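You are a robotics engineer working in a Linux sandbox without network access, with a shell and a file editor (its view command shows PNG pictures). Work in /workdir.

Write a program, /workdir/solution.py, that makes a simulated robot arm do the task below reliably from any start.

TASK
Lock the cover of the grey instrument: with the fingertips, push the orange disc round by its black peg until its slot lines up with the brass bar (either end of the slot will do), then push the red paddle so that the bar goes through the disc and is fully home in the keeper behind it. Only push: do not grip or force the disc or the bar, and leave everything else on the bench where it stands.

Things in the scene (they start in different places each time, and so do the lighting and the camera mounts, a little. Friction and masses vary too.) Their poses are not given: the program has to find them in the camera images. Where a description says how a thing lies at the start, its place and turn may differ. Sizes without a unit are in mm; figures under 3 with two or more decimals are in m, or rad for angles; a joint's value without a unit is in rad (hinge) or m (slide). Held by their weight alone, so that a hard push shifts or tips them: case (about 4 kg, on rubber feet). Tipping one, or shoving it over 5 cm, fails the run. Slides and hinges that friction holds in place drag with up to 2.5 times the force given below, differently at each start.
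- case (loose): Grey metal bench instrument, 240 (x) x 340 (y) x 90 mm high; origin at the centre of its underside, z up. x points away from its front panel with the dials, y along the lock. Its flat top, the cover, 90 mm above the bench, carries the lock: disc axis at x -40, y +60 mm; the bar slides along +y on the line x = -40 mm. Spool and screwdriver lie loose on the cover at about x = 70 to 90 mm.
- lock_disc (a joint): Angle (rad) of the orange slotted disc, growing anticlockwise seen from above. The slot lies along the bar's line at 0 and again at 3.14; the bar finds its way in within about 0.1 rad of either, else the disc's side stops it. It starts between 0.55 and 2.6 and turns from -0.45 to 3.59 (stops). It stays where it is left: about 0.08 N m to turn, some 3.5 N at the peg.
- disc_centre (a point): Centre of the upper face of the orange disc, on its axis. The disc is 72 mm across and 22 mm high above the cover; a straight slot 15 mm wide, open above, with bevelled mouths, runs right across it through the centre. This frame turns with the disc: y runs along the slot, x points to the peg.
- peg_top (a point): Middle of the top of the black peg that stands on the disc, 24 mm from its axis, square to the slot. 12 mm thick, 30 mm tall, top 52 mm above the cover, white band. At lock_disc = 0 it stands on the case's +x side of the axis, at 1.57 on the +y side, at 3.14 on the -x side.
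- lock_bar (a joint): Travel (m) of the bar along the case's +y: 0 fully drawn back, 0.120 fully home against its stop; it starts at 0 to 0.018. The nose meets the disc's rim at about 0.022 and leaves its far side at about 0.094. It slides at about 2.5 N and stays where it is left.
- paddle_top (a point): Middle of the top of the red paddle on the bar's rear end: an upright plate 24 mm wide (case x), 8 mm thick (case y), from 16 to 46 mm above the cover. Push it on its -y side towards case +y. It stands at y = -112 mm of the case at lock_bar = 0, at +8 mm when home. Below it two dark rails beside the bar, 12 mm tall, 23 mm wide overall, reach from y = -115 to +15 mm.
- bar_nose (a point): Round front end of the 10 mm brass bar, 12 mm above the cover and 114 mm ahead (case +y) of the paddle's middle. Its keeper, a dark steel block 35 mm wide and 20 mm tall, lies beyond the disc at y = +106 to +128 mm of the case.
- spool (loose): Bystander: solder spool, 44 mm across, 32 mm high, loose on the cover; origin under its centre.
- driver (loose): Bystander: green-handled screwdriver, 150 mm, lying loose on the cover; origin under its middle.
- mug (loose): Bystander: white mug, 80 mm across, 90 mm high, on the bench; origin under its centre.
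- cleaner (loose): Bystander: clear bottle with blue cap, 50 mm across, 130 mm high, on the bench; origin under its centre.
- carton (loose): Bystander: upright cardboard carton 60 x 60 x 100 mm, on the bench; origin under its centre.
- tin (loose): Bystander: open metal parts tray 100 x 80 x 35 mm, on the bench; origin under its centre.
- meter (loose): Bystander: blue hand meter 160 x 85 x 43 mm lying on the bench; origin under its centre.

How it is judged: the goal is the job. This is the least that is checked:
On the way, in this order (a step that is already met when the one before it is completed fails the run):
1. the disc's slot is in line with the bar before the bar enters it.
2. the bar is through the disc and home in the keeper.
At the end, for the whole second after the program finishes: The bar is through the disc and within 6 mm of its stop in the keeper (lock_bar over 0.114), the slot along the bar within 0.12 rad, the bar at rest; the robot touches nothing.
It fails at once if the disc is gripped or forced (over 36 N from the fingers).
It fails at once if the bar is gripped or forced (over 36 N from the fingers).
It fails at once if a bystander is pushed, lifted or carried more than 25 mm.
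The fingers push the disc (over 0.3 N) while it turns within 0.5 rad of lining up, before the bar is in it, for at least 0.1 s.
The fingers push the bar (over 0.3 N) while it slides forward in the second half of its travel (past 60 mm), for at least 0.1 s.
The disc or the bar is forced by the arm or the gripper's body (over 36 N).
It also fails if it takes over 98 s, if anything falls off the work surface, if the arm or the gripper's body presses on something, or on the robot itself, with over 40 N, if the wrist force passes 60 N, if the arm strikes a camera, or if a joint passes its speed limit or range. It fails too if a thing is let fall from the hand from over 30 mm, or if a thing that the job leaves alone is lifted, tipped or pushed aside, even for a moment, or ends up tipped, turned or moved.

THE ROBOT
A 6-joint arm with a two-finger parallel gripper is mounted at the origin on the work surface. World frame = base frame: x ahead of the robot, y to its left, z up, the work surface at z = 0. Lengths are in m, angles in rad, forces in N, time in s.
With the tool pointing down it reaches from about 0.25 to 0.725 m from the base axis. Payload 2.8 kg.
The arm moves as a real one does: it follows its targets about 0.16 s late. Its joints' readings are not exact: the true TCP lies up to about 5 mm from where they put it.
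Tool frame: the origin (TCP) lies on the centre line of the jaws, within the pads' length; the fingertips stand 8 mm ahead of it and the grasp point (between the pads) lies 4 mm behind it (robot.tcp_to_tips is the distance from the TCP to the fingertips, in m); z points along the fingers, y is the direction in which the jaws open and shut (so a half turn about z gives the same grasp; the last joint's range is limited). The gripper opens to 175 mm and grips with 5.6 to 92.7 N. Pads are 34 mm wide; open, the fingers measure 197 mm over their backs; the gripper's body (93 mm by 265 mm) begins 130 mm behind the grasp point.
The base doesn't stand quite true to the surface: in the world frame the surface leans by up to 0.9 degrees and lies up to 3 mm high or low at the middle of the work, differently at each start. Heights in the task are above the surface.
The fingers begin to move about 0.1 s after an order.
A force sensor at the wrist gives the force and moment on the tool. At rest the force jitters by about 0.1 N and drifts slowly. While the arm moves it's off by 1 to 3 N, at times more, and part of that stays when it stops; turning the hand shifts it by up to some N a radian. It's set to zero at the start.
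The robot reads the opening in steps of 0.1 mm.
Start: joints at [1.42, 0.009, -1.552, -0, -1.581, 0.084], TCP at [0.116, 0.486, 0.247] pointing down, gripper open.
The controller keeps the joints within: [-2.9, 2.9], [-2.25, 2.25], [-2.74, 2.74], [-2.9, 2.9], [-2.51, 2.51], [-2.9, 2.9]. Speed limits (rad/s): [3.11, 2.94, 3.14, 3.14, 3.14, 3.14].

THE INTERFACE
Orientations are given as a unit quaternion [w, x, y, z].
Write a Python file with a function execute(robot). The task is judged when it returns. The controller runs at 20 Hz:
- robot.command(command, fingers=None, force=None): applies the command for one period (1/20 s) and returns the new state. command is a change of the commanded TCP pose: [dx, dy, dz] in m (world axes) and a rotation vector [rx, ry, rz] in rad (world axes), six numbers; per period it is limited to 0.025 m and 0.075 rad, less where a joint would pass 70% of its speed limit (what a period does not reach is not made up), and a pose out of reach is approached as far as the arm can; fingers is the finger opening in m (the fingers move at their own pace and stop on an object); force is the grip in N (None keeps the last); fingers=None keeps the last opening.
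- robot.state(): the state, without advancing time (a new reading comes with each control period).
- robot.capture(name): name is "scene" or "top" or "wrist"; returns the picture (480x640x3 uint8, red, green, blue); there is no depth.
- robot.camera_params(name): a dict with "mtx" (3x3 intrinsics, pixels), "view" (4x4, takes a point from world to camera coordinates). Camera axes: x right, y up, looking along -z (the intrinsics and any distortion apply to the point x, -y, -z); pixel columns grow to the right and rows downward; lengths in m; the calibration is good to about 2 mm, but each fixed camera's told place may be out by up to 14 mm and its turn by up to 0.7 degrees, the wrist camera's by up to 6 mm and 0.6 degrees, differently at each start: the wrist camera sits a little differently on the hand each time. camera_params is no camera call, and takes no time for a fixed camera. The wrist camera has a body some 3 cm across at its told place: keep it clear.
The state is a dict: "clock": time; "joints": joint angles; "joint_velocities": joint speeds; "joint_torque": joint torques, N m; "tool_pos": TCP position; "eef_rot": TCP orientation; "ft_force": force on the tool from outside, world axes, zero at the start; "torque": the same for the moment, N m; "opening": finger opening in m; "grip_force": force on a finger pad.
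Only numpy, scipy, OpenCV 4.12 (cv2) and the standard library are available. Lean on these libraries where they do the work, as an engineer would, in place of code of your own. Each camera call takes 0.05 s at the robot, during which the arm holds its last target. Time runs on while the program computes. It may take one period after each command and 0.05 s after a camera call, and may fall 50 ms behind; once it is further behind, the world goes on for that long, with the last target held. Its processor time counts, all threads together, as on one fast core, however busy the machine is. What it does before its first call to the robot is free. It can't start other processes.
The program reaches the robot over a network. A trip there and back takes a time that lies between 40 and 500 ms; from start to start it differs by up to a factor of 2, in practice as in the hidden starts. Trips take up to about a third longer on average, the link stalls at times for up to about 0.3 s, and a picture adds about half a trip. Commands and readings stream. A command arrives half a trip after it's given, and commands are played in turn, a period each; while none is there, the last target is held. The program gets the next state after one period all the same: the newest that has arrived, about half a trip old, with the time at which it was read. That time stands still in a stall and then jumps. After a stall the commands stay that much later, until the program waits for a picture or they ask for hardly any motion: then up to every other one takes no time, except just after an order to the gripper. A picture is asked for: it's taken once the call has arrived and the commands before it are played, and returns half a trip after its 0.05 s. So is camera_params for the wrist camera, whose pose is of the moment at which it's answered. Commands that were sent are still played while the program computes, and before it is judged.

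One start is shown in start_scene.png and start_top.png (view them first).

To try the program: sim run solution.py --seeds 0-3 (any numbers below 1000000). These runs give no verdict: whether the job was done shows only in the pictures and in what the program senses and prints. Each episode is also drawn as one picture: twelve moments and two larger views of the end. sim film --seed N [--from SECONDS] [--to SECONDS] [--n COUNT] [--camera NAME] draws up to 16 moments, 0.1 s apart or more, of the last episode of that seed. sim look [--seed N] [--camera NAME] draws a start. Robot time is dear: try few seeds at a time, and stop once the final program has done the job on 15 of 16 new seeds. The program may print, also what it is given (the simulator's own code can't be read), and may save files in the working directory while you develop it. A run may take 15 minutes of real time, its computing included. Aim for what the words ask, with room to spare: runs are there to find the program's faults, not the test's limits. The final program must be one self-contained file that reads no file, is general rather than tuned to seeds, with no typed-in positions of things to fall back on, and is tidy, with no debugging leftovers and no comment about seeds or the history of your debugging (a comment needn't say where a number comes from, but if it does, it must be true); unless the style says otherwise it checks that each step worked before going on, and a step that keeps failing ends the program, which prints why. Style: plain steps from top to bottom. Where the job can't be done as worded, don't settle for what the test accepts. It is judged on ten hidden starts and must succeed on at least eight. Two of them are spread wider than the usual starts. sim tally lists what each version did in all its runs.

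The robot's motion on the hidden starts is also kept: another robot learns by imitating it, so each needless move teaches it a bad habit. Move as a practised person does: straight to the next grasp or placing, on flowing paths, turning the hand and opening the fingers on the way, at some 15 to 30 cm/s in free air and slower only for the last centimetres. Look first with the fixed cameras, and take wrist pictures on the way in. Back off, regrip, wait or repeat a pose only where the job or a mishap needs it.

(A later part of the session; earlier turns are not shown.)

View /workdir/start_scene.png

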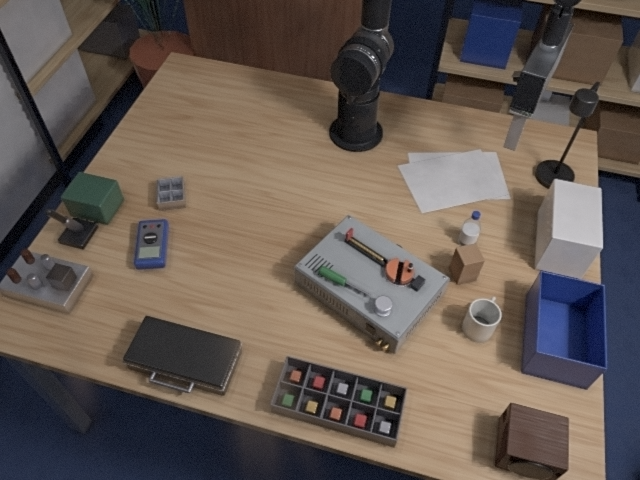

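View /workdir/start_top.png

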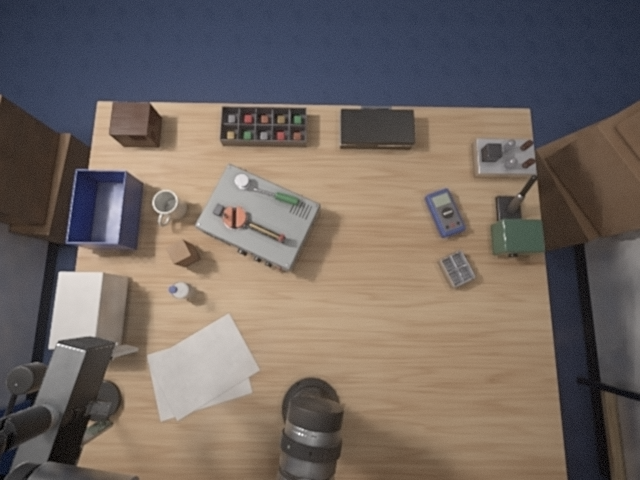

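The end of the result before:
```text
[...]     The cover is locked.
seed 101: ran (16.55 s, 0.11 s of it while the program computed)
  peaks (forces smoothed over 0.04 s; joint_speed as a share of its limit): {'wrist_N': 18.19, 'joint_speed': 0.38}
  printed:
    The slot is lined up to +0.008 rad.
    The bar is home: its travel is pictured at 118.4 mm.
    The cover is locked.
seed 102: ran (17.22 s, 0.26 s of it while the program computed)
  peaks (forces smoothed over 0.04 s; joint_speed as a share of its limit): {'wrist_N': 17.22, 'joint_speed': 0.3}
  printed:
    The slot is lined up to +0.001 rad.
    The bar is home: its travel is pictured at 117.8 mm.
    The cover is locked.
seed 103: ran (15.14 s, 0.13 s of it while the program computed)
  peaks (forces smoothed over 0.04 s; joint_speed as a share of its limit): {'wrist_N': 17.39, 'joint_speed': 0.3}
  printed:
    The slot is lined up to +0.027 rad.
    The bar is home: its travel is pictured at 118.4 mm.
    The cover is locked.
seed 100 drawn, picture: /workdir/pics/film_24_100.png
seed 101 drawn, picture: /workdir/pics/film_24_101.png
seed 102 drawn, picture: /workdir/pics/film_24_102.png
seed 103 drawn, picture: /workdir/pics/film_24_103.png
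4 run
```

```bash
cd /workdir; cat > st3.py <<'E'
exec(open('stress.py').read().split("base=")[0])
mb=measure_bar; T=[]
def measure_bar(im,c):
    r=mb(im,c)
    if r>.11:
        col=[]
        for z,y0,marks in ((PADDLE_TOP,-.052,(-.004,.004)),(.012,-.045,(0,)),(.012,-.175,(0,)),(.020,.068,(0,))):
            g=grid(np.arange(.022,-.022,-.0002),np.arange(.02,-.02,-.0002)+y0,z); t=np.nan_to_num(sample(im,c,g))[...,::-1].clip(0,255).astype(np.uint8).copy()
            for m in marks: t[::5,int(round(100-m/.0002))]=(0,255,0)
            col.append(t)
        T.append(np.vstack(col))
    return r
for o in O[1:9]: run(o,[1]*3)
cv2.imwrite('z.png',np.hstack(T))
E
python st3.py
```

View /workdir/z.png

View /workdir/pics/film_24_102.png

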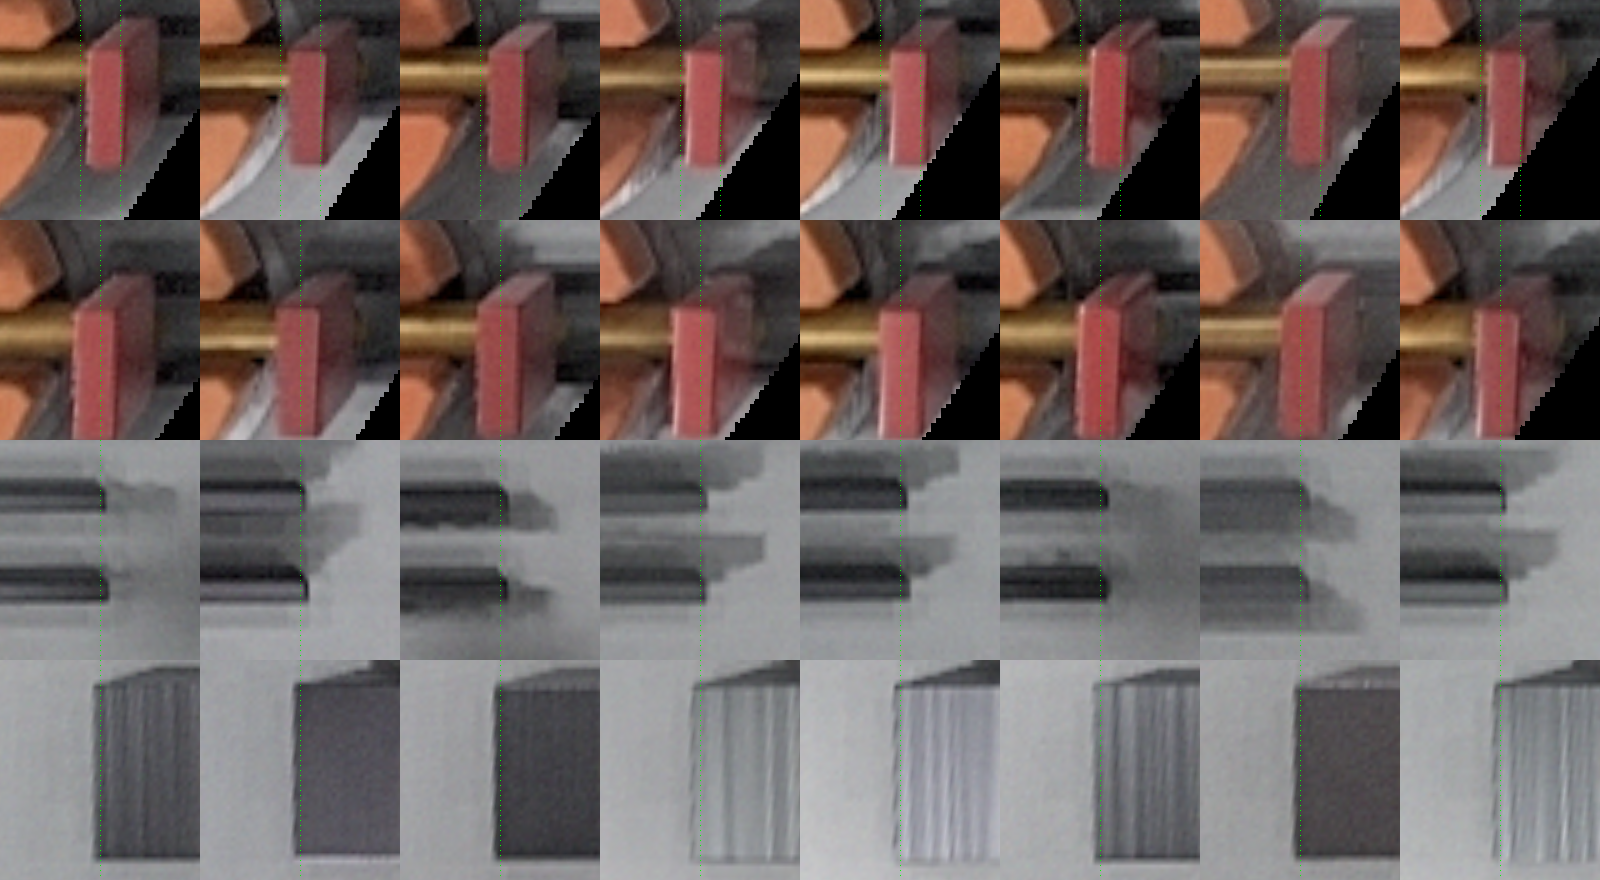

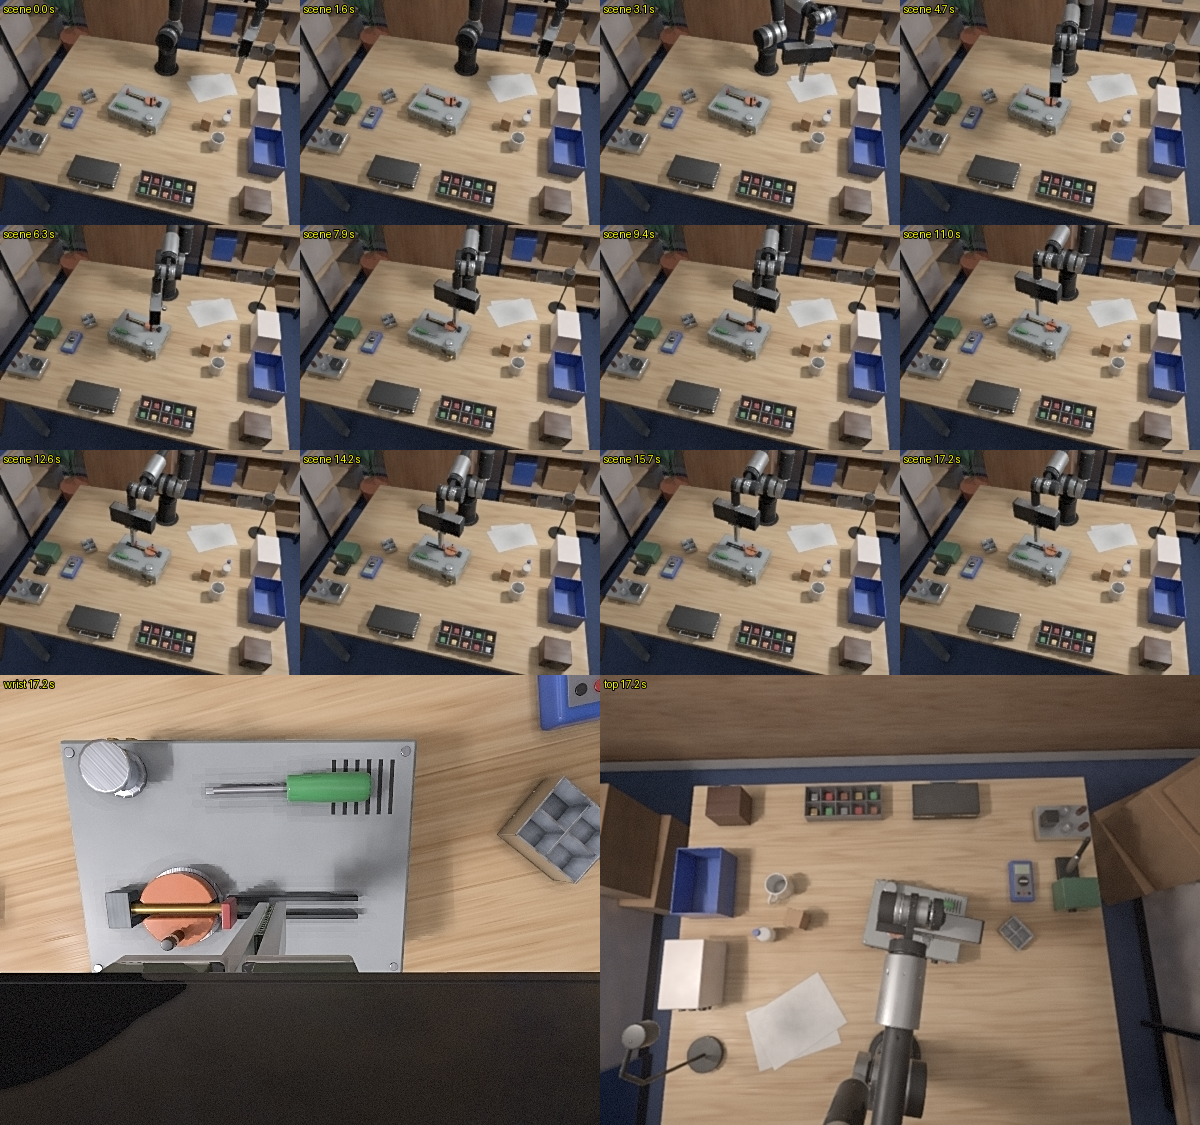

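```bash
cd /workdir; sed -i 's/^HOME = 0.0025 .*/HOME = 0.003  # m short of the stop; a bar on its stop is pictured about half that short/' solution.py; cat solution.py; awk 'length>120' solution.py
```

```text
"""Lock the instrument's cover: push the disc round by its peg, then push the bar home.

Both pushes are made with the flat back of the shut fingers, the hand pointing down.
The lock frame is the case's frame moved to where the disc's axis meets the cover.
A hand pose is [x, y, z, heading] of the TCP in the world; heading is that of the tool's x axis.
"""
from collections import namedtuple

import cv2
import numpy as np
from scipy.optimize import least_squares
from scipy.spatial.transform import Rotation

# The lock (m, lock frame).
COVER_HEIGHT, COVER_CHAMFER = 0.090, 0.004
COVER_X, COVER_Y = (-0.080, 0.160), (-0.230, 0.110)
DISC_RADIUS, DISC_TOP, SLOT_HALF = 0.036, 0.022, 0.0075
PEG_ARM, PEG_RADIUS = 0.024, 0.006
PADDLE_Y, PADDLE_HALF, PADDLE_TOP = -0.172, 0.004, 0.046
BAR_STROKE = 0.120

# The hand (m, tool frame).
TIP_AHEAD, PAD_END, PAD_HALF_WIDTH, FINGER_THICKNESS = 0.008, 0.007, 0.017, 0.011
PICTURE_BIAS = (-0.0022, 0.0, 0.0047)  # where the wrist camera puts the lock, less where it is (measured)

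# Heights of the fingertips above the cover (m).
LOOK_HEIGHT, CLEAR_HEIGHT, PEG_HEIGHT, PADDLE_HEIGHT = 0.095, 0.066, 0.033, 0.029
GAP, BACK_OFF = 0.010, 0.015  # from a part, on coming down beside it and on leaving it
SLOT_PEEK = 0.005  # the fingers stand this far off the peg's middle, so that the camera sees the slot

# Motion.
PERIOD = 0.05
FREE, NEAR, PUSH, GENTLE, CREEP = 0.27, 0.12, 0.08, 0.03, 0.006  # m/s
TURN_RATE = 1.3  # rad/s
LEAD_OUT = 0.12  # m covered before the hand starts to turn: its long body must clear the desk lamp
LEAST_GIVE = 0.001  # m that the arm yields even to a light push
SMOOTHING = np.hanning(11) / np.hanning(11).sum()
FORCE_LIMIT, STOP_FORCE = 26.0, 2.5  # N: the most allowed; the rise that marks the bar's stop

# What counts as done.
LINED_UP, OVERSHOOT = 0.045, 0.06  # rad short of the bar's line, and past it
HOME = 0.003  # m short of the stop; a bar on its stop is pictured about half that short
TRIES = 4


class Failure(Exception):
    """A step that did not work; the message says why."""


# ---------------------------------------------------------------- geometry

def transform(position, rotation=Rotation.identity()):
    matrix = np.eye(4)
    matrix[:3, :3], matrix[:3, 3] = rotation.as_matrix(), position
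    return matrix


def upright(position, angle):
    return transform(position, Rotation.from_rotvec([0, 0, angle]))


def apply(matrix, points):
    return np.asarray(points) @ matrix[:3, :3].T + matrix[:3, 3]


def heading(frame):
    return np.arctan2(frame[1, 0], frame[0, 0])


def wrap(angle, period=2 * np.pi):
    return (angle + period / 2) % period - period / 2


def grid(xs, ys, z):
    x, y = np.meshgrid(xs, ys, indexing="ij")
    return np.stack([x, y, np.full_like(x, z)], -1)


def turned(points, angles):
    """The points turned about z by each of the angles: one row per angle."""
    turns = Rotation.from_rotvec(np.outer(angles, [0, 0, 1])).as_matrix()
    return points.reshape(-1, 3) @ turns.transpose(0, 2, 1)


def tool_frame(state):
    return transform(state["tool_pos"], Rotation.from_quat(np.roll(state["eef_rot"], -1)))


# ---------------------------------------------------------------- vision

BENCH_COLOUR, COVER_COLOUR = (170, 143, 118), (150, 150, 152)
COVER_POINTS = grid(np.linspace(*COVER_X, 14)[1:-1], np.linspace(*COVER_Y, 19)[1:-1], 0)


def projection(params):
    return params["mtx"] @ np.diag([1.0, -1.0, -1.0]) @ params["view"][:3]


def project(camera, points):
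    pixels = apply(camera, points)
    return pixels[..., :2] / pixels[..., 2:]


def sample(image, camera, points):
    """The image's values at a 2-D array of points; NaN where they are out of sight."""
    pixels = project(camera, points).astype(np.float32)
    return cv2.remap(image, pixels, None, cv2.INTER_LINEAR, borderValue=(np.nan,) * 3)


def balance(image, camera, points, colour):
    """Even out the lighting: scale the image so that most of the points have this colour."""
    return image * (np.float32(colour) / np.nanmedian(sample(image, camera, points), axis=(0, 1)))


def orange(colours):
    red, green = colours[..., 0], colours[..., 1]
    return np.nan_to_num(np.clip(((red - green) / (red + 10) - 0.22) / 0.1, 0, 1), nan=0.3)


def grey(colours):
    red, blue = colours[..., 0], colours[..., 2]
    return np.nan_to_num(np.clip((0.25 - abs(red - blue) / (red + 10)) / 0.1, 0, 1), nan=0.5)


def warmth(colours):
    """High on the disc and the bench, nil on the cover and in the slot."""
    return colours[..., 0] - colours[..., 2]


def find_disc(image, camera, xs, ys):
    """The place on the grid xs, ys that looks most like an orange disc on grey, and its score."""
    points = grid(xs, ys, COVER_HEIGHT + DISC_TOP)
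    colours = sample(image, camera, points)
    steps = np.arange(-22, 23) * (xs[1] - xs[0])
    radius = np.linalg.norm(grid(steps, steps, 0), axis=-1)
    disc, ring = radius < DISC_RADIUS, abs(radius - 1.5 * DISC_RADIUS) < 0.011
    score = (cv2.filter2D(orange(colours), -1, disc / disc.sum())
             * cv2.filter2D(grey(colours), -1, ring / ring.sum()))
    best = np.unravel_index(score.argmax(), score.shape)
    return points[best] - [0, 0, DISC_TOP], score[best]


def find_heading(image, camera, origin):
    """The case's heading: the one that puts the cover on grey and the bar on something else."""
    angles = np.arange(-np.pi, np.pi, 0.02)
    bar = grid(np.linspace(-0.008, 0.008, 5), np.linspace(-0.15, -0.05, 11), 0.014)
    on_cover, on_bar = (grey(sample(image, camera, origin + turned(part, angles))).mean(1)
                        for part in (COVER_POINTS, bar))
    return angles[np.argmax(on_cover - on_bar)]


def find_slot(image, camera):
    """The disc's angle, roughly, from 0 to pi: its darkest diameter. camera: lock frame."""
    angles = np.arange(0, np.pi, 0.02)
    slot = grid(np.linspace(-0.005, 0.005, 5), np.linspace(-0.028, 0.028, 15), DISC_TOP)
    red = sample(image, camera, turned(slot, angles))[..., 0]
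    return angles[np.argmin(np.nan_to_num(red, nan=np.nanmean(red)).mean(1))]


# An outline on a model: going along its normals, the image `shade` drops by at least `contrast`.
Edge = namedtuple("Edge", "points normals shade contrast")


def straight_edge(start, end, normal, shade, contrast, count=25):
    return Edge(np.linspace(start, end, count), np.tile(normal, (count, 1)), shade, contrast)


def trace(edge, camera, reach):
    """How far along its normal each point of the edge is seen; NaN where it isn't."""
    step, half = 0.0002, 10
    offsets = np.arange(-reach - half * step, reach + half * step, step)
    profiles = sample(edge.shade, camera, edge.points[:, None] + offsets[:, None] * edge.normals[:, None])
    kernel = -np.sin(np.linspace(-np.pi, np.pi, 2 * half + 1))
    drop = np.lib.stride_tricks.sliding_window_view(profiles, len(kernel), 1) @ kernel / kernel.clip(0).sum()
    drop = np.nan_to_num(drop)
    rows, best = np.arange(len(drop)), drop[:, 1:-1].argmax(1) + 1
    peak = drop[rows, best]
    lower_neighbour = np.minimum(drop[rows, best - 1], drop[rows, best + 1])
    return np.where((peak > edge.contrast) & (lower_neighbour > 0), offsets[best + half], np.nan)


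def fit_frame(edges, camera, frame, spread):
    """Move a model's frame until its edges lie on the image's.

    spread: how far the frame may be out, along and about its axes.
    Returns the frame and, for each edge, the number of its points that agree with the image.
    """
    def moved(change):
        return frame @ transform(change[:3], Rotation.from_rotvec(change[3:]))

    points = np.vstack([edge.points for edge in edges])
    normals = np.vstack([edge.normals for edge in edges])
    change = np.zeros(6)
    for reach, scatter in ((0.014, 2.0), (0.006, 0.7), (0.003, 0.4)):
        view = camera @ moved(change)
        offsets = np.concatenate([trace(edge, view, reach) for edge in edges])
        seen = project(view, points + offsets[:, None] * normals)
        along = np.vstack([np.gradient(project(view, edge.points), axis=0) for edge in edges])
        across = along[:, ::-1] * [1, -1] / np.linalg.norm(along, axis=1, keepdims=True)

        def misses(change):
            return ((project(camera @ moved(change), points) - seen) * across).sum(1)

        change = least_squares(lambda c: np.r_[np.nan_to_num(misses(c)), c / spread], change,
                               x_scale=spread, loss="soft_l1", f_scale=scatter, ftol=1e-4).x
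    ends = np.cumsum([len(edge.points) for edge in edges])[:-1]
    return moved(change), [int(part.sum()) for part in np.split(abs(misses(change)) < 1.2, ends)]


def calibrate_on_pads(image, camera, opening):
    """Correct the wrist camera (tool frame) so that the open pads lie where they are seen."""
    dark = -image[..., 0]
    edges = []
    for side in (-1, 1):
        y = side * opening / 2
        edges += [straight_edge([-0.009, y, PAD_END], [0.007, y, PAD_END], [0, -side, 0], dark, 12),
                  straight_edge([-PAD_HALF_WIDTH, y, 0], [-PAD_HALF_WIDTH, y, -0.022], [-1, 0, 0], dark, 12)]
    shift, agreeing = fit_frame(edges, camera, np.eye(4), np.array([0.005] * 3 + [0.002] * 3))
    if min(agreeing[0], agreeing[2], agreeing[1] + agreeing[3]) < 10:
        raise Failure("the wrist camera does not show the finger pads clearly")
    return camera @ shift


def hide_gripper(image, camera):
    """Blank out the shut fingers and the gripper's body. camera: tool frame."""
    corners = project(camera, [[x, y, z] for x in (-0.019, 0.019) for y in (-0.0135, 0.0135)
                               for z in (TIP_AHEAD, -0.11)])
    cv2.fillConvexPoly(image, cv2.convexHull(corners.round().astype(np.int32)), (np.nan,) * 3)
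    image[int(project(camera, [0.019, 0, -0.11])[1]):] = np.nan


def eye_position(camera):
    return -np.linalg.solve(camera[:, :3], camera[:, 3])


def fit_lock(image, camera, lock):
    """Refine the lock frame on the outlines of the cover and the disc."""
    warm = warmth(image)
    eye = eye_position(camera @ lock)

    # Only where a side faces away from the camera is the outline that of the top face.
    angles = np.arctan2(-eye[1], -eye[0]) + np.linspace(-1.9, 1.9, 70)
    outward = turned(np.array([1.0, 0, 0]), angles)[:, 0]
    edges = [Edge(DISC_RADIUS * outward + [0, 0, DISC_TOP], outward, warm, 25)]
    (x0, x1), (y0, y1) = COVER_X, COVER_Y
    corners = np.array([[x, y, -COVER_CHAMFER] for x, y in ((x0, y0), (x1, y0), (x1, y1), (x0, y1))])
    for start, end in zip(corners, np.roll(corners, -1, 0)):
        along = (end - start) / np.linalg.norm(end - start)
        normal = np.cross(along, [0, 0, 1])
        if normal @ (eye - start) < 0:
            edges.append(straight_edge(start + 0.015 * along, end - 0.015 * along, normal, -warm, 8, 40))

    lock, agreeing = fit_frame(edges, camera, lock, np.array([0.02, 0.02, 0.008, 0.003, 0.003, 0.1]))
    if sum(count >= 10 for count in agreeing) < 3:
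        raise Failure("the wrist camera does not show the disc and the cover's edges clearly")
    return lock


def measure_disc(image, camera, expected):
    """The disc's angle from the two sides of its dark slot. camera: lock frame."""
    warm = warmth(image)
    angle = expected + wrap(find_slot(image, camera) - expected, np.pi)
    for reach in (0.011, 0.009):
        view = camera @ upright([0, 0, DISC_TOP], angle)
        slopes = []
        for side in (-1, 1):
            edge = straight_edge([side * SLOT_HALF / 2, -0.027, 0], [side * SLOT_HALF / 2, 0.027, 0],
                                 [-side, 0, 0], warm, 15, 55)
            x, y = -side * trace(edge, view, reach), edge.points[:, 1]
            dx, dy = np.subtract.outer(x, x), np.subtract.outer(y, y)
            pairs = np.isfinite(dx) & (dy > 0.012)
            slopes.extend(dx[pairs] / dy[pairs])
        if len(slopes) < 40:
            raise Failure("the wrist camera does not show the disc's slot clearly")
        angle -= np.arctan(np.median(slopes))
    return angle


def measure_bar(image, camera):
    """The travel that the red paddle's top shows the bar to have made; 0 if hidden. camera: lock frame."""
    redness = image[..., 0] - 3 * image[..., 1] + 2 * image[..., 2]
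    ys = PADDLE_Y + np.arange(-0.01, BAR_STROKE + 0.01, 0.001)
    strip = np.nan_to_num(sample(redness, camera, grid(np.linspace(-0.008, 0.008, 5), ys, PADDLE_TOP)))
    profile = np.convolve(strip.mean(0), np.ones(5), "same").clip(0)
    reddest = ys[profile.argmax()]
    red = ys[(profile >= profile.max() / 2) & (abs(ys - reddest) < 0.03)]

    # The paddle's near face shows red too; its outline on the far side is the top's edge.
    side = np.sign(reddest - eye_position(camera)[1])
    y = red[-1] if side > 0 else red[0]
    edge = straight_edge([-0.008, y, PADDLE_TOP], [0.008, y, PADDLE_TOP], [0, side, 0], redness, 15)
    offsets = trace(edge, camera, 0.004)
    if np.isfinite(offsets).sum() < 8:
        return 0.0
    return y + side * (np.nanmedian(offsets) - PADDLE_HALF) - PADDLE_Y


# ---------------------------------------------------------------- the hand

class Hand:
    """Moves the downward-pointing hand along smooth paths and takes its camera's pictures."""

    def __init__(self, robot):
        self.robot = robot
        image = robot.capture("wrist").astype(np.float32)
        params = robot.camera_params("wrist")
        state = robot.state()
        tool = tool_frame(state)
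        self.camera = calibrate_on_pads(image, projection(params) @ tool, state["opening"])
        self.pose = np.r_[tool[:3, 3], heading(tool)]

    def move(self, legs, stop=None):
        """Flow through the (pose, speed) legs with the fingers shut.

        Returns False if cut short, by too much force or by stop(state).
        """
        poses = np.array([self.pose] + [pose for pose, _ in legs])
        steps = np.diff(poses, axis=0)
        durations = np.maximum(np.linalg.norm(steps[:, :3], axis=1) / [speed for _, speed in legs],
                               abs(steps[:, 3]) / TURN_RATE)
        times = np.r_[0, np.cumsum(durations)]
        ticks = np.arange(2 - len(SMOOTHING), times[-1] / PERIOD + len(SMOOTHING) - 1) * PERIOD
        path = np.column_stack([np.convolve(np.interp(ticks, times, axis), SMOOTHING, "valid") for axis in poses.T])
        for pose in path:
            dx, dy, dz, turn = pose - self.pose
            state = self.robot.command([dx, dy, dz, 0, 0, turn], fingers=0.0, force=20.0)
            self.pose = pose
            if np.linalg.norm(state["ft_force"]) > FORCE_LIMIT or (stop and stop(state)):
                return False
        return True

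    def look(self, lock):
        """Let the arm catch up and take a picture of the lock. Returns it and its camera (world frame)."""
        for _ in range(3):
            self.robot.command(np.zeros(6))
        image = self.robot.capture("wrist").astype(np.float32)
        hide_gripper(image, self.camera)
        camera = self.camera @ transform(PICTURE_BIAS) @ np.linalg.inv(tool_frame(self.robot.state()))
        return balance(image, camera @ lock, COVER_POINTS, COVER_COLOUR), camera


def hand_pose(lock, x, y, height, turn=0.0):
    """Fingertips at x, y, height of the lock frame turned by `turn`, their backs facing its y."""
    position = apply(lock @ upright([0, 0, 0], turn), [x, y, height + TIP_AHEAD])
    return np.r_[position, heading(lock) + turn]


# ---------------------------------------------------------------- the steps

def survey(robot):
    """The lock's frame and the disc's angle, roughly, from a fixed camera."""
    xs, ys = np.arange(0.15, 0.85, 0.003), np.arange(-0.55, 0.55, 0.003)
    for name in ("top", "scene"):
        camera = projection(robot.camera_params(name))
        image = balance(robot.capture(name).astype(np.float32), camera, grid(xs[::6], ys[::6], 0), BENCH_COLOUR)
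        origin, score = find_disc(image, camera, xs, ys)
        if score > 0.2:
            lock = upright(origin, find_heading(image, camera, origin))
            return lock, find_slot(image, camera @ lock)
    raise Failure("neither fixed camera shows the orange disc")


def approach(hand, lock, angle, goal):
    """Go to just short of the peg, with the disc in the wrist camera's view, and measure the lock."""
    target = hand_pose(lock, 0.0 if goal == 0 else -PEG_ARM, 0.04, LOOK_HEIGHT, angle - goal)
    way = target[:3] - hand.pose[:3]
    under_way = hand.pose + np.r_[LEAD_OUT * way / np.linalg.norm(way), 0]
    if not hand.move([(under_way, FREE), (target, FREE)]):
        raise Failure("the hand met something on its way to the lock")
    image, camera = hand.look(lock)
    around = np.arange(-0.09, 0.09, 0.003)
    origin, _ = find_disc(image, camera, lock[0, 3] + around, lock[1, 3] + around)
    lock = fit_lock(image, camera, upright(origin, heading(lock)))
    return lock, measure_disc(image, camera @ lock, angle)


def lift_away(lock, pose, back):
    """Legs that take the fingers off a part, by `back` along the case's y, and up above the lock."""
    x, y, z = apply(np.linalg.inv(lock), pose[:3])
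    return [(hand_pose(lock, x, y + 0.6 * back, z - TIP_AHEAD + 0.005), PUSH),
            (hand_pose(lock, x, y + back, CLEAR_HEIGHT), NEAR)]


def turn_disc(hand, lock, angle, goal):
    """Push the peg round until the slot lines up. Returns the bar's travel in the last picture.

    For either goal the peg ends up moving towards the case's -y. The hand turns with the disc, so
    that the fingers' back stays square to the peg's path. The arm yields under load and may leave
    the disc short; a picture shows how much is left to push.
    """
    def at_peg(angle, gap, height=PEG_HEIGHT, side=1):
        return hand_pose(lock, np.cos(goal) * PEG_ARM - SLOT_PEEK, side * (PEG_RADIUS + FINGER_THICKNESS + gap),
                         height, angle - goal)

    def sweep(start, end, lead, side=1):
        return ([(at_peg(start, GAP, CLEAR_HEIGHT, side), NEAR), (at_peg(start, 0.8 * GAP, side=side), NEAR)]
                + [(at_peg(a, -lead, side=side), GENTLE) for a in np.linspace(start, end, 16)])

    lead = LEAST_GIVE
    legs = sweep(angle, goal, lead)
    for _ in range(TRIES):
        if not hand.move(legs):
            raise Failure("too much force while turning the disc")
        image, camera = hand.look(lock)
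        camera = camera @ fit_lock(image, camera, lock)
        angle = measure_disc(image, camera, goal)
        if -OVERSHOOT < np.sin(angle) < LINED_UP:
            print(f"The slot is lined up to {angle - goal:+.3f} rad.")
            return measure_bar(image, camera)
        lead += PEG_ARM * np.sin(angle)
        if np.sin(angle) > 0:
            legs = [(at_peg(goal, -lead), GENTLE)]
        else:  # Too far: push it back past the line and come again, as the slot is seen only from this side.
            short = goal + 0.3 * np.cos(goal)
            legs = lift_away(lock, hand.pose, BACK_OFF) + sweep(angle, short, 0.0, side=-1)
            legs += lift_away(lock, legs[-1][0], -BACK_OFF) + sweep(short, goal, lead)
    raise Failure(f"the slot is still {angle - goal:+.2f} rad out of line")


def push_bar(hand, lock, travel):
    """Push the paddle until the bar is felt to meet its stop, lift off and check that it is home."""
    def at_paddle(travel, height=PADDLE_HEIGHT):
        return hand_pose(lock, 0, PADDLE_Y + travel - PADDLE_HALF - FINGER_THICKNESS, height)

    def meets_stop(state):
        force = -state["ft_force"] @ lock[:3, 1]
        to_go = (at_paddle(BAR_STROKE)[:3] - state["tool_pos"]) @ lock[:3, 1]
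        if 0.005 < to_go < min(0.03, BAR_STROKE - travel - GAP):
            sliding_forces.append(force)
        return to_go < 0.005 and len(sliding_forces) > 0 and force > np.median(sliding_forces) + STOP_FORCE

    sliding_forces = []
    stroke = ((BAR_STROKE - 0.012, PUSH), (BAR_STROKE - 0.003, GENTLE), (BAR_STROKE + 0.008, CREEP))
    legs = lift_away(lock, hand.pose, BACK_OFF)
    for _ in range(TRIES):
        legs += [(at_paddle(travel - 1.2 * GAP, CLEAR_HEIGHT), FREE), (at_paddle(travel - GAP), NEAR)]
        legs += [(at_paddle(end), speed) for end, speed in stroke if end > travel - GAP]
        hand.move(legs, meets_stop)
        hand.move(lift_away(lock, hand.pose, -2 * BACK_OFF))
        image, camera = hand.look(lock)
        travel = measure_bar(image, camera @ fit_lock(image, camera, lock))
        if travel > BAR_STROKE - HOME:
            print(f"The bar is home: its travel is pictured at {travel * 1000:.1f} mm.")
            return
        if travel < BAR_STROKE / 2:
            raise Failure("the bar is not seen to have gone through the disc")
        legs = []
    raise Failure(f"the bar stays {(BAR_STROKE - travel) * 1000:.0f} mm short of its stop")


def execute(robot):
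    try:
        lock, angle = survey(robot)
        goal = 0.0 if angle < np.pi / 2 else np.pi
        hand = Hand(robot)
        lock, angle = approach(hand, lock, angle, goal)
        travel = turn_disc(hand, lock, angle, goal)
        push_bar(hand, lock, travel)
        print("The cover is locked.")
    except Failure as failure:
        print("Stopped:", failure)
```

```bash
cd /workdir; sim run solution.py --seeds 200-207 | grep -v printed:
```

```text
seed 200: ran (18.5 s, 0.19 s of it while the program computed)
  peaks (forces smoothed over 0.04 s; joint_speed as a share of its limit): {'wrist_N': 16.58, 'joint_speed': 0.31}
    The slot is lined up to +0.027 rad.
    The bar is home: its travel is pictured at 118.4 mm.
    The cover is locked.
seed 201: ran (15.17 s, 0.05 s of it while the program computed)
  peaks (forces smoothed over 0.04 s; joint_speed as a share of its limit): {'wrist_N': 16.99, 'joint_speed': 0.3}
    The slot is lined up to -0.041 rad.
    The bar is home: its travel is pictured at 118.2 mm.
    The cover is locked.
seed 202: ran (13.94 s, 0.17 s of it while the program computed)
  peaks (forces smoothed over 0.04 s; joint_speed as a share of its limit): {'wrist_N': 14.52, 'joint_speed': 0.34}
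    The slot is lined up to +0.019 rad.
    The bar is home: its travel is pictured at 118.2 mm.
    The cover is locked.
seed 203: ran (15.92 s, 0.23 s of it while the program computed)
  peaks (forces smoothed over 0.04 s; joint_speed as a share of its limit): {'wrist_N': 16.08, 'joint_speed': 0.37}
    The slot is lined up to -0.031 rad.
    The bar is home: its travel is pictured at 118.4 mm.
    The cover is locked.
seed 204: ran (15.06 s)
  peaks (forces smoothed over 0.04 s; joint_speed as a share of its limit): {'wrist_N': 16.27, 'joint_speed': 0.35}
    The slot is lined up to +0.023 rad.
    The bar is home: its travel is pictured at 118.2 mm.
    The cover is locked.
seed 205: ran (15.99 s, 0.06 s of it while the program computed)
  peaks (forces smoothed over 0.04 s; joint_speed as a share of its limit): {'wrist_N': 17.05, 'joint_speed': 0.38}
    The slot is lined up to -0.007 rad.
    The bar is home: its travel is pictured at 118.4 mm.
    The cover is locked.
seed 206: ran (17.11 s, 0.1 s of it while the program computed)
  peaks (forces smoothed over 0.04 s; joint_speed as a share of its limit): {'wrist_N': 17.71, 'joint_speed': 0.3}
    The slot is lined up to +0.013 rad.
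    The bar is home: its travel is pictured at 118.4 mm.
    The cover is locked.
seed 207: ran (15.68 s)
  peaks (forces smoothed over 0.04 s; joint_speed as a share of its limit): {'wrist_N': 15.66, 'joint_speed': 0.3}
    The slot is lined up to -0.010 rad.
    The bar is home: its travel is pictured at 118.4 mm.
    The cover is locked.
seed 200 drawn, picture: /workdir/pics/film_32_200.png
seed 201 drawn, picture: /workdir/pics/film_32_201.png
seed 202 drawn, picture: /workdir/pics/film_32_202.png
seed 203 drawn, picture: /workdir/pics/film_32_203.png
seed 204 drawn, picture: /workdir/pics/film_32_204.png
seed 205 drawn, picture: /workdir/pics/film_32_205.png
seed 206 drawn, picture: /workdir/pics/film_32_206.png
seed 207 drawn, picture: /workdir/pics/film_32_207.png
8 run
```

```bash
cd /workdir; sim run solution.py --seeds 208-215 | grep -v -e printed: -e drawn; sim tally; python - <<'E'
import cv2,numpy as np,glob
F=[sorted(glob.glob(f'pics/film_*_{s}.png'))[-1] for s in range(200,216)]
I=[cv2.imread(f) for f in F]
w=[cv2.resize(i[675:1000,:600],(480,260),interpolation=cv2.INTER_AREA) for i in I]
cv2.imwrite('z.png',np.vstack([np.hstack(w[k:k+4]) for k in range(0,16,4)]))
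d=[np.hstack([i[:225,:300],np.clip(cv2.absdiff(cv2.GaussianBlur(i[:225,:300],(3,3),0),cv2.GaussianBlur(i[450:675,900:1200],(3,3),0)).astype(int)*4,0,255).astype(np.uint8)]) for i in I]
d+=[d[0]*0]*2
cv2.imwrite('z2.png',np.vstack([np.hstack(d[k:k+3]) for k in range(0,18,3)]))
E
```

View /workdir/z.png

View /workdir/z2.png

```text
seed 208: ran (15.0 s, 0.06 s of it while the program computed)
  peaks (forces smoothed over 0.04 s; joint_speed as a share of its limit): {'wrist_N': 17.04, 'joint_speed': 0.3}
    The slot is lined up to -0.003 rad.
    The bar is home: its travel is pictured at 118.2 mm.
    The cover is locked.
seed 209: ran (14.93 s, 0.1 s of it while the program computed)
  peaks (forces smoothed over 0.04 s; joint_speed as a share of its limit): {'wrist_N': 14.94, 'joint_speed': 0.37}
    The slot is lined up to -0.009 rad.
    The bar is home: its travel is pictured at 118.6 mm.
    The cover is locked.
seed 210: ran (14.87 s, 0.07 s of it while the program computed)
  peaks (forces smoothed over 0.04 s; joint_speed as a share of its limit): {'wrist_N': 19.68, 'joint_speed': 0.35}
    The slot is lined up to +0.006 rad.
    The bar is home: its travel is pictured at 118.4 mm.
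    The cover is locked.
seed 211: ran (14.22 s)
  peaks (forces smoothed over 0.04 s; joint_speed as a share of its limit): {'wrist_N': 16.51, 'joint_speed': 0.38}
    The slot is lined up to +0.016 rad.
    The bar is home: its travel is pictured at 118.8 mm.
    The cover is locked.
seed 212: ran (14.63 s)
  peaks (forces smoothed over 0.04 s; joint_speed as a share of its limit): {'wrist_N': 14.96, 'joint_speed': 0.38}
    The slot is lined up to +0.026 rad.
    The bar is home: its travel is pictured at 118.4 mm.
    The cover is locked.
seed 213: ran (16.4 s)
  peaks (forces smoothed over 0.04 s; joint_speed as a share of its limit): {'wrist_N': 20.28, 'joint_speed': 0.37}
    The slot is lined up to +0.009 rad.
    The bar is home: its travel is pictured at 118.6 mm.
    The cover is locked.
seed 214: ran (20.46 s)
  peaks (forces smoothed over 0.04 s; joint_speed as a share of its limit): {'wrist_N': 17.89, 'joint_speed': 0.39}
    The slot is lined up to -0.004 rad.
    The bar is home: its travel is pictured at 118.8 mm.
    The cover is locked.
seed 215: ran (17.85 s)
  peaks (forces smoothed over 0.04 s; joint_speed as a share of its limit): {'wrist_N': 16.06, 'joint_speed': 0.31}
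    The slot is lined up to -0.013 rad.
    The bar is home: its travel is pictured at 118.6 mm.
    The cover is locked.
8 run
version 1, probe.py: 2 runs, on seeds 0-1; peak wrist force 0 N, highest fall 0 mm, largest shift of a thing to be left alone 0 mm
version 2, probe2.py: 2 runs, on seeds 2-3; peak wrist force 1 N, highest fall 0 mm, largest shift of a thing to be left alone 0 mm
version 3, dev.py: 2 runs, on seeds 2-3; peak wrist force 11 N, highest fall 0 mm, largest shift of a thing to be left alone 0 mm
version 4, dev.py: 4 runs, on seeds 3-6; peak wrist force 20 N, highest fall 0 mm, largest shift of a thing to be left alone 0 mm
version 5, touch.py: 3 runs, on seeds 3-5; peak wrist force 19 N, highest fall 0 mm, largest shift of a thing to be left alone 0 mm
version 6, dev.py: 4 runs, on seeds 7-10; peak wrist force 17 N, highest fall 0 mm, largest shift of a thing to be left alone 0 mm
version 7, dev.py: 2 runs, on seeds 11,14; peak wrist force 12 N, highest fall 0 mm, largest shift of a thing to be left alone 0 mm
version 8, dev.py: 1 runs, on seeds 11; peak wrist force 20 N, highest fall 0 mm, largest shift of a thing to be left alone 0 mm
version 9, solution.py: 4 runs, on seeds 100-103; peak wrist force 18 N, highest fall 0 mm, largest shift of a thing to be left alone 1 mm
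version 10, solution.py as it stands: 16 runs, on seeds 200-215; peak wrist force 20 N, highest fall 0 mm, largest shift of a thing to be left alone 1 mm
```

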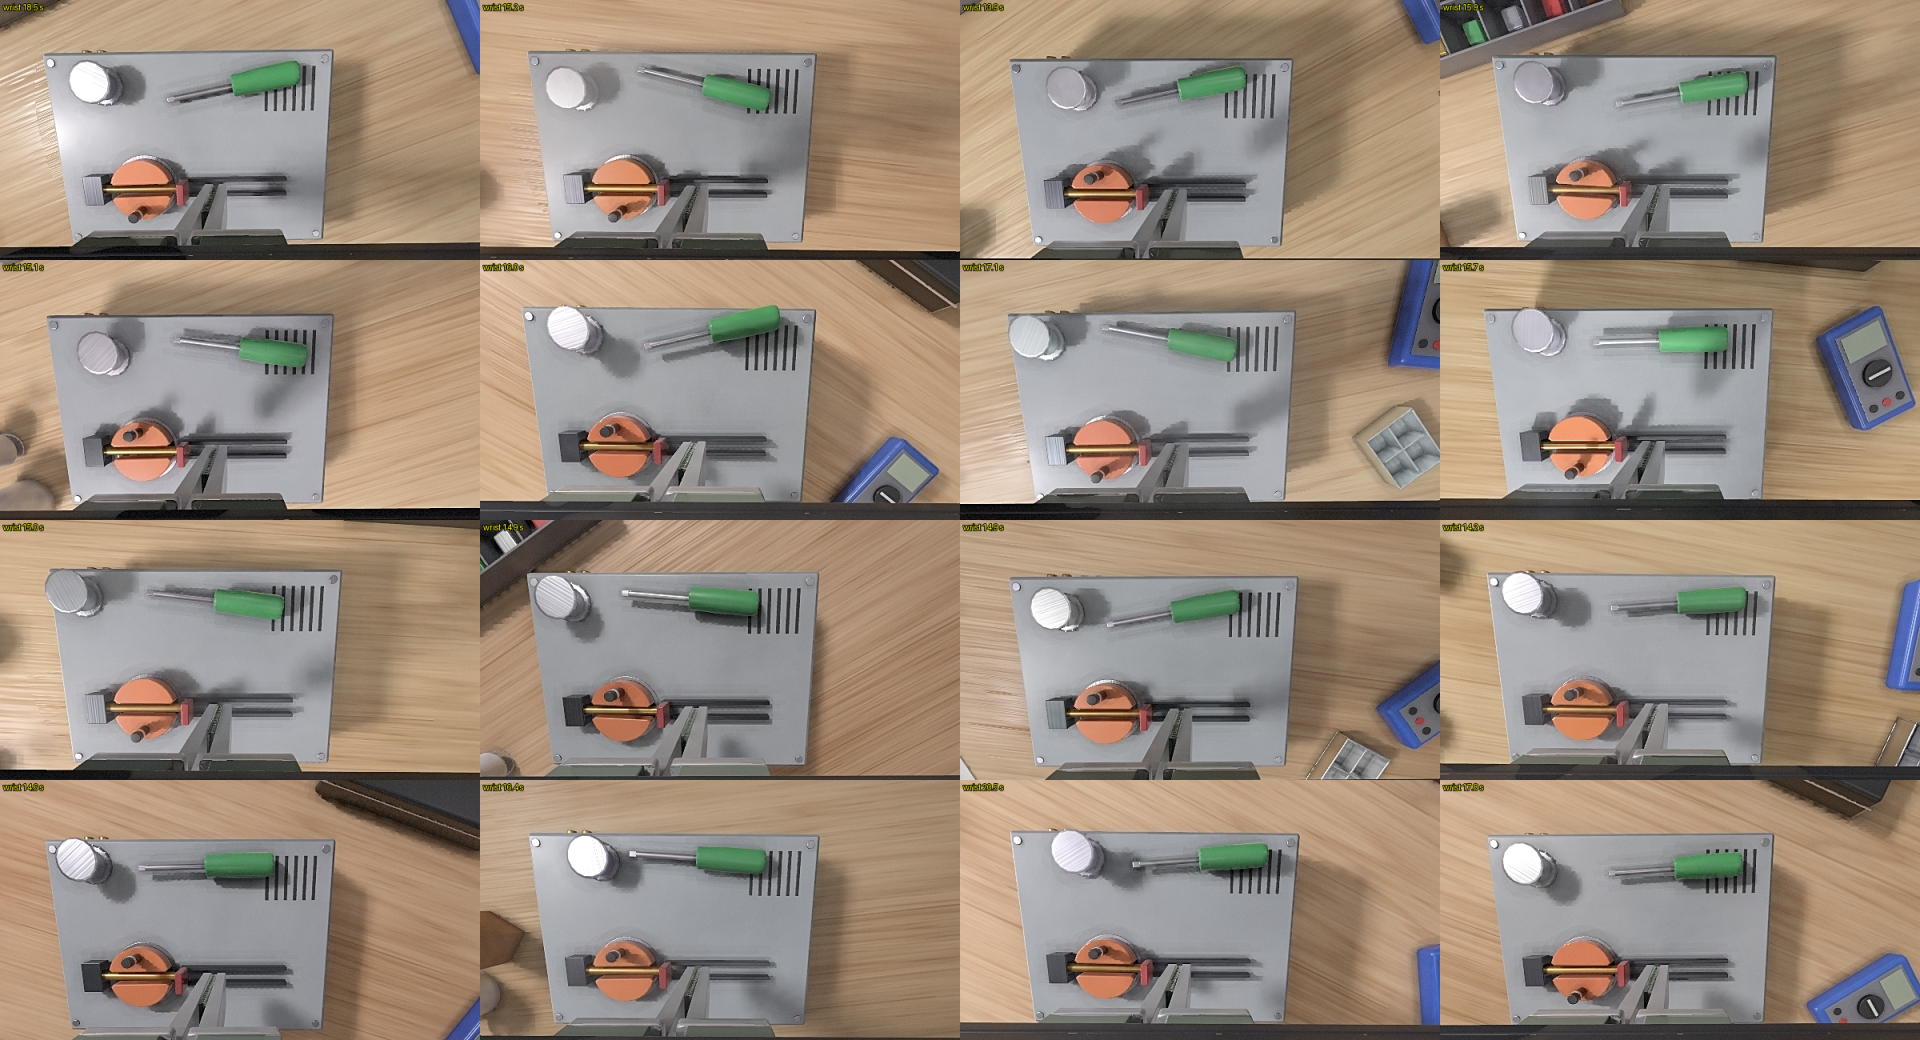

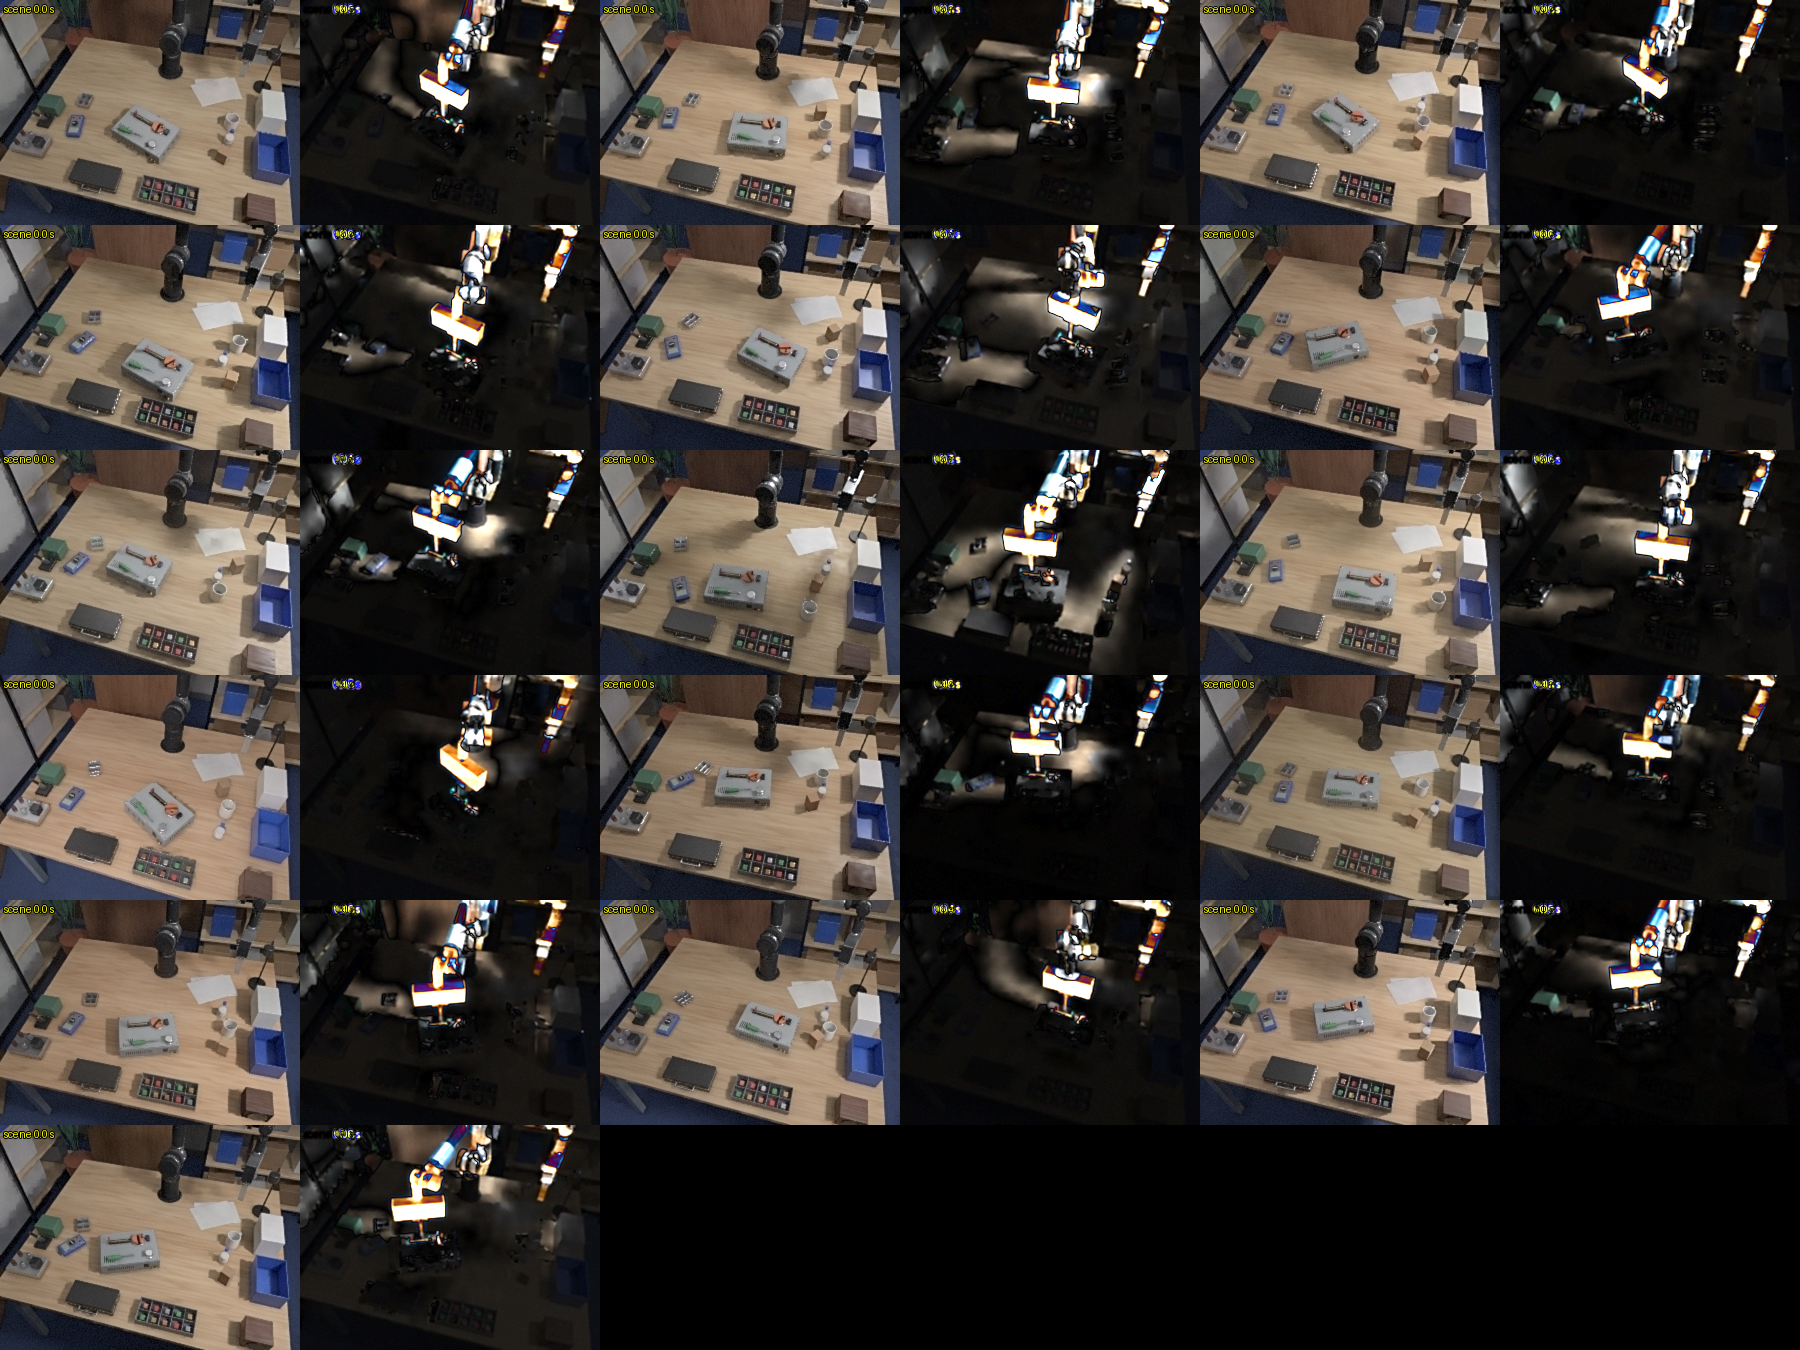

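```bash
cd /workdir; p=$(sim film --seed 214 --from 5.5 --to 15.5 --n 16 --camera wrist | grep -o '/workdir/[^ ]*png'); cp $p z.png; echo $p
```

View /workdir/z.png

```text
/workdir/pics/part_0_214.png
```

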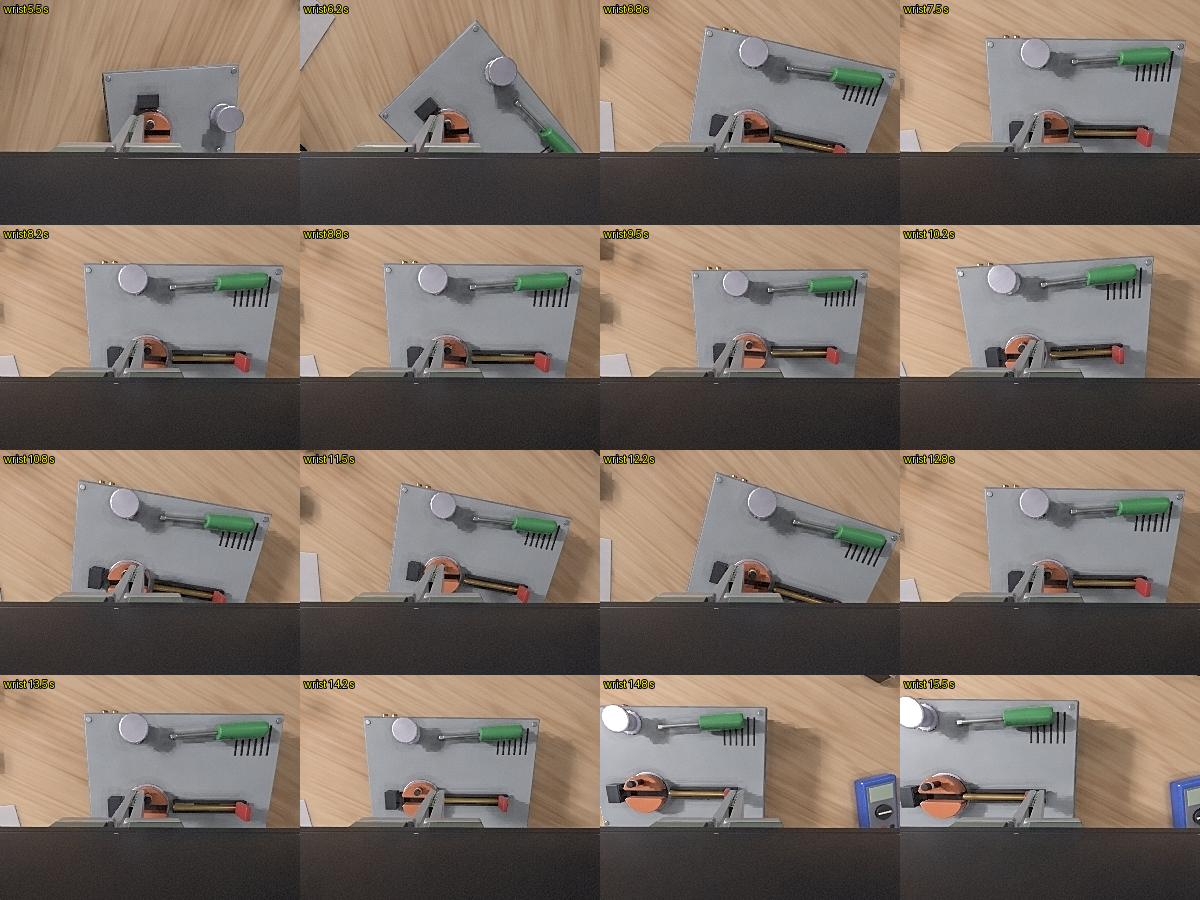

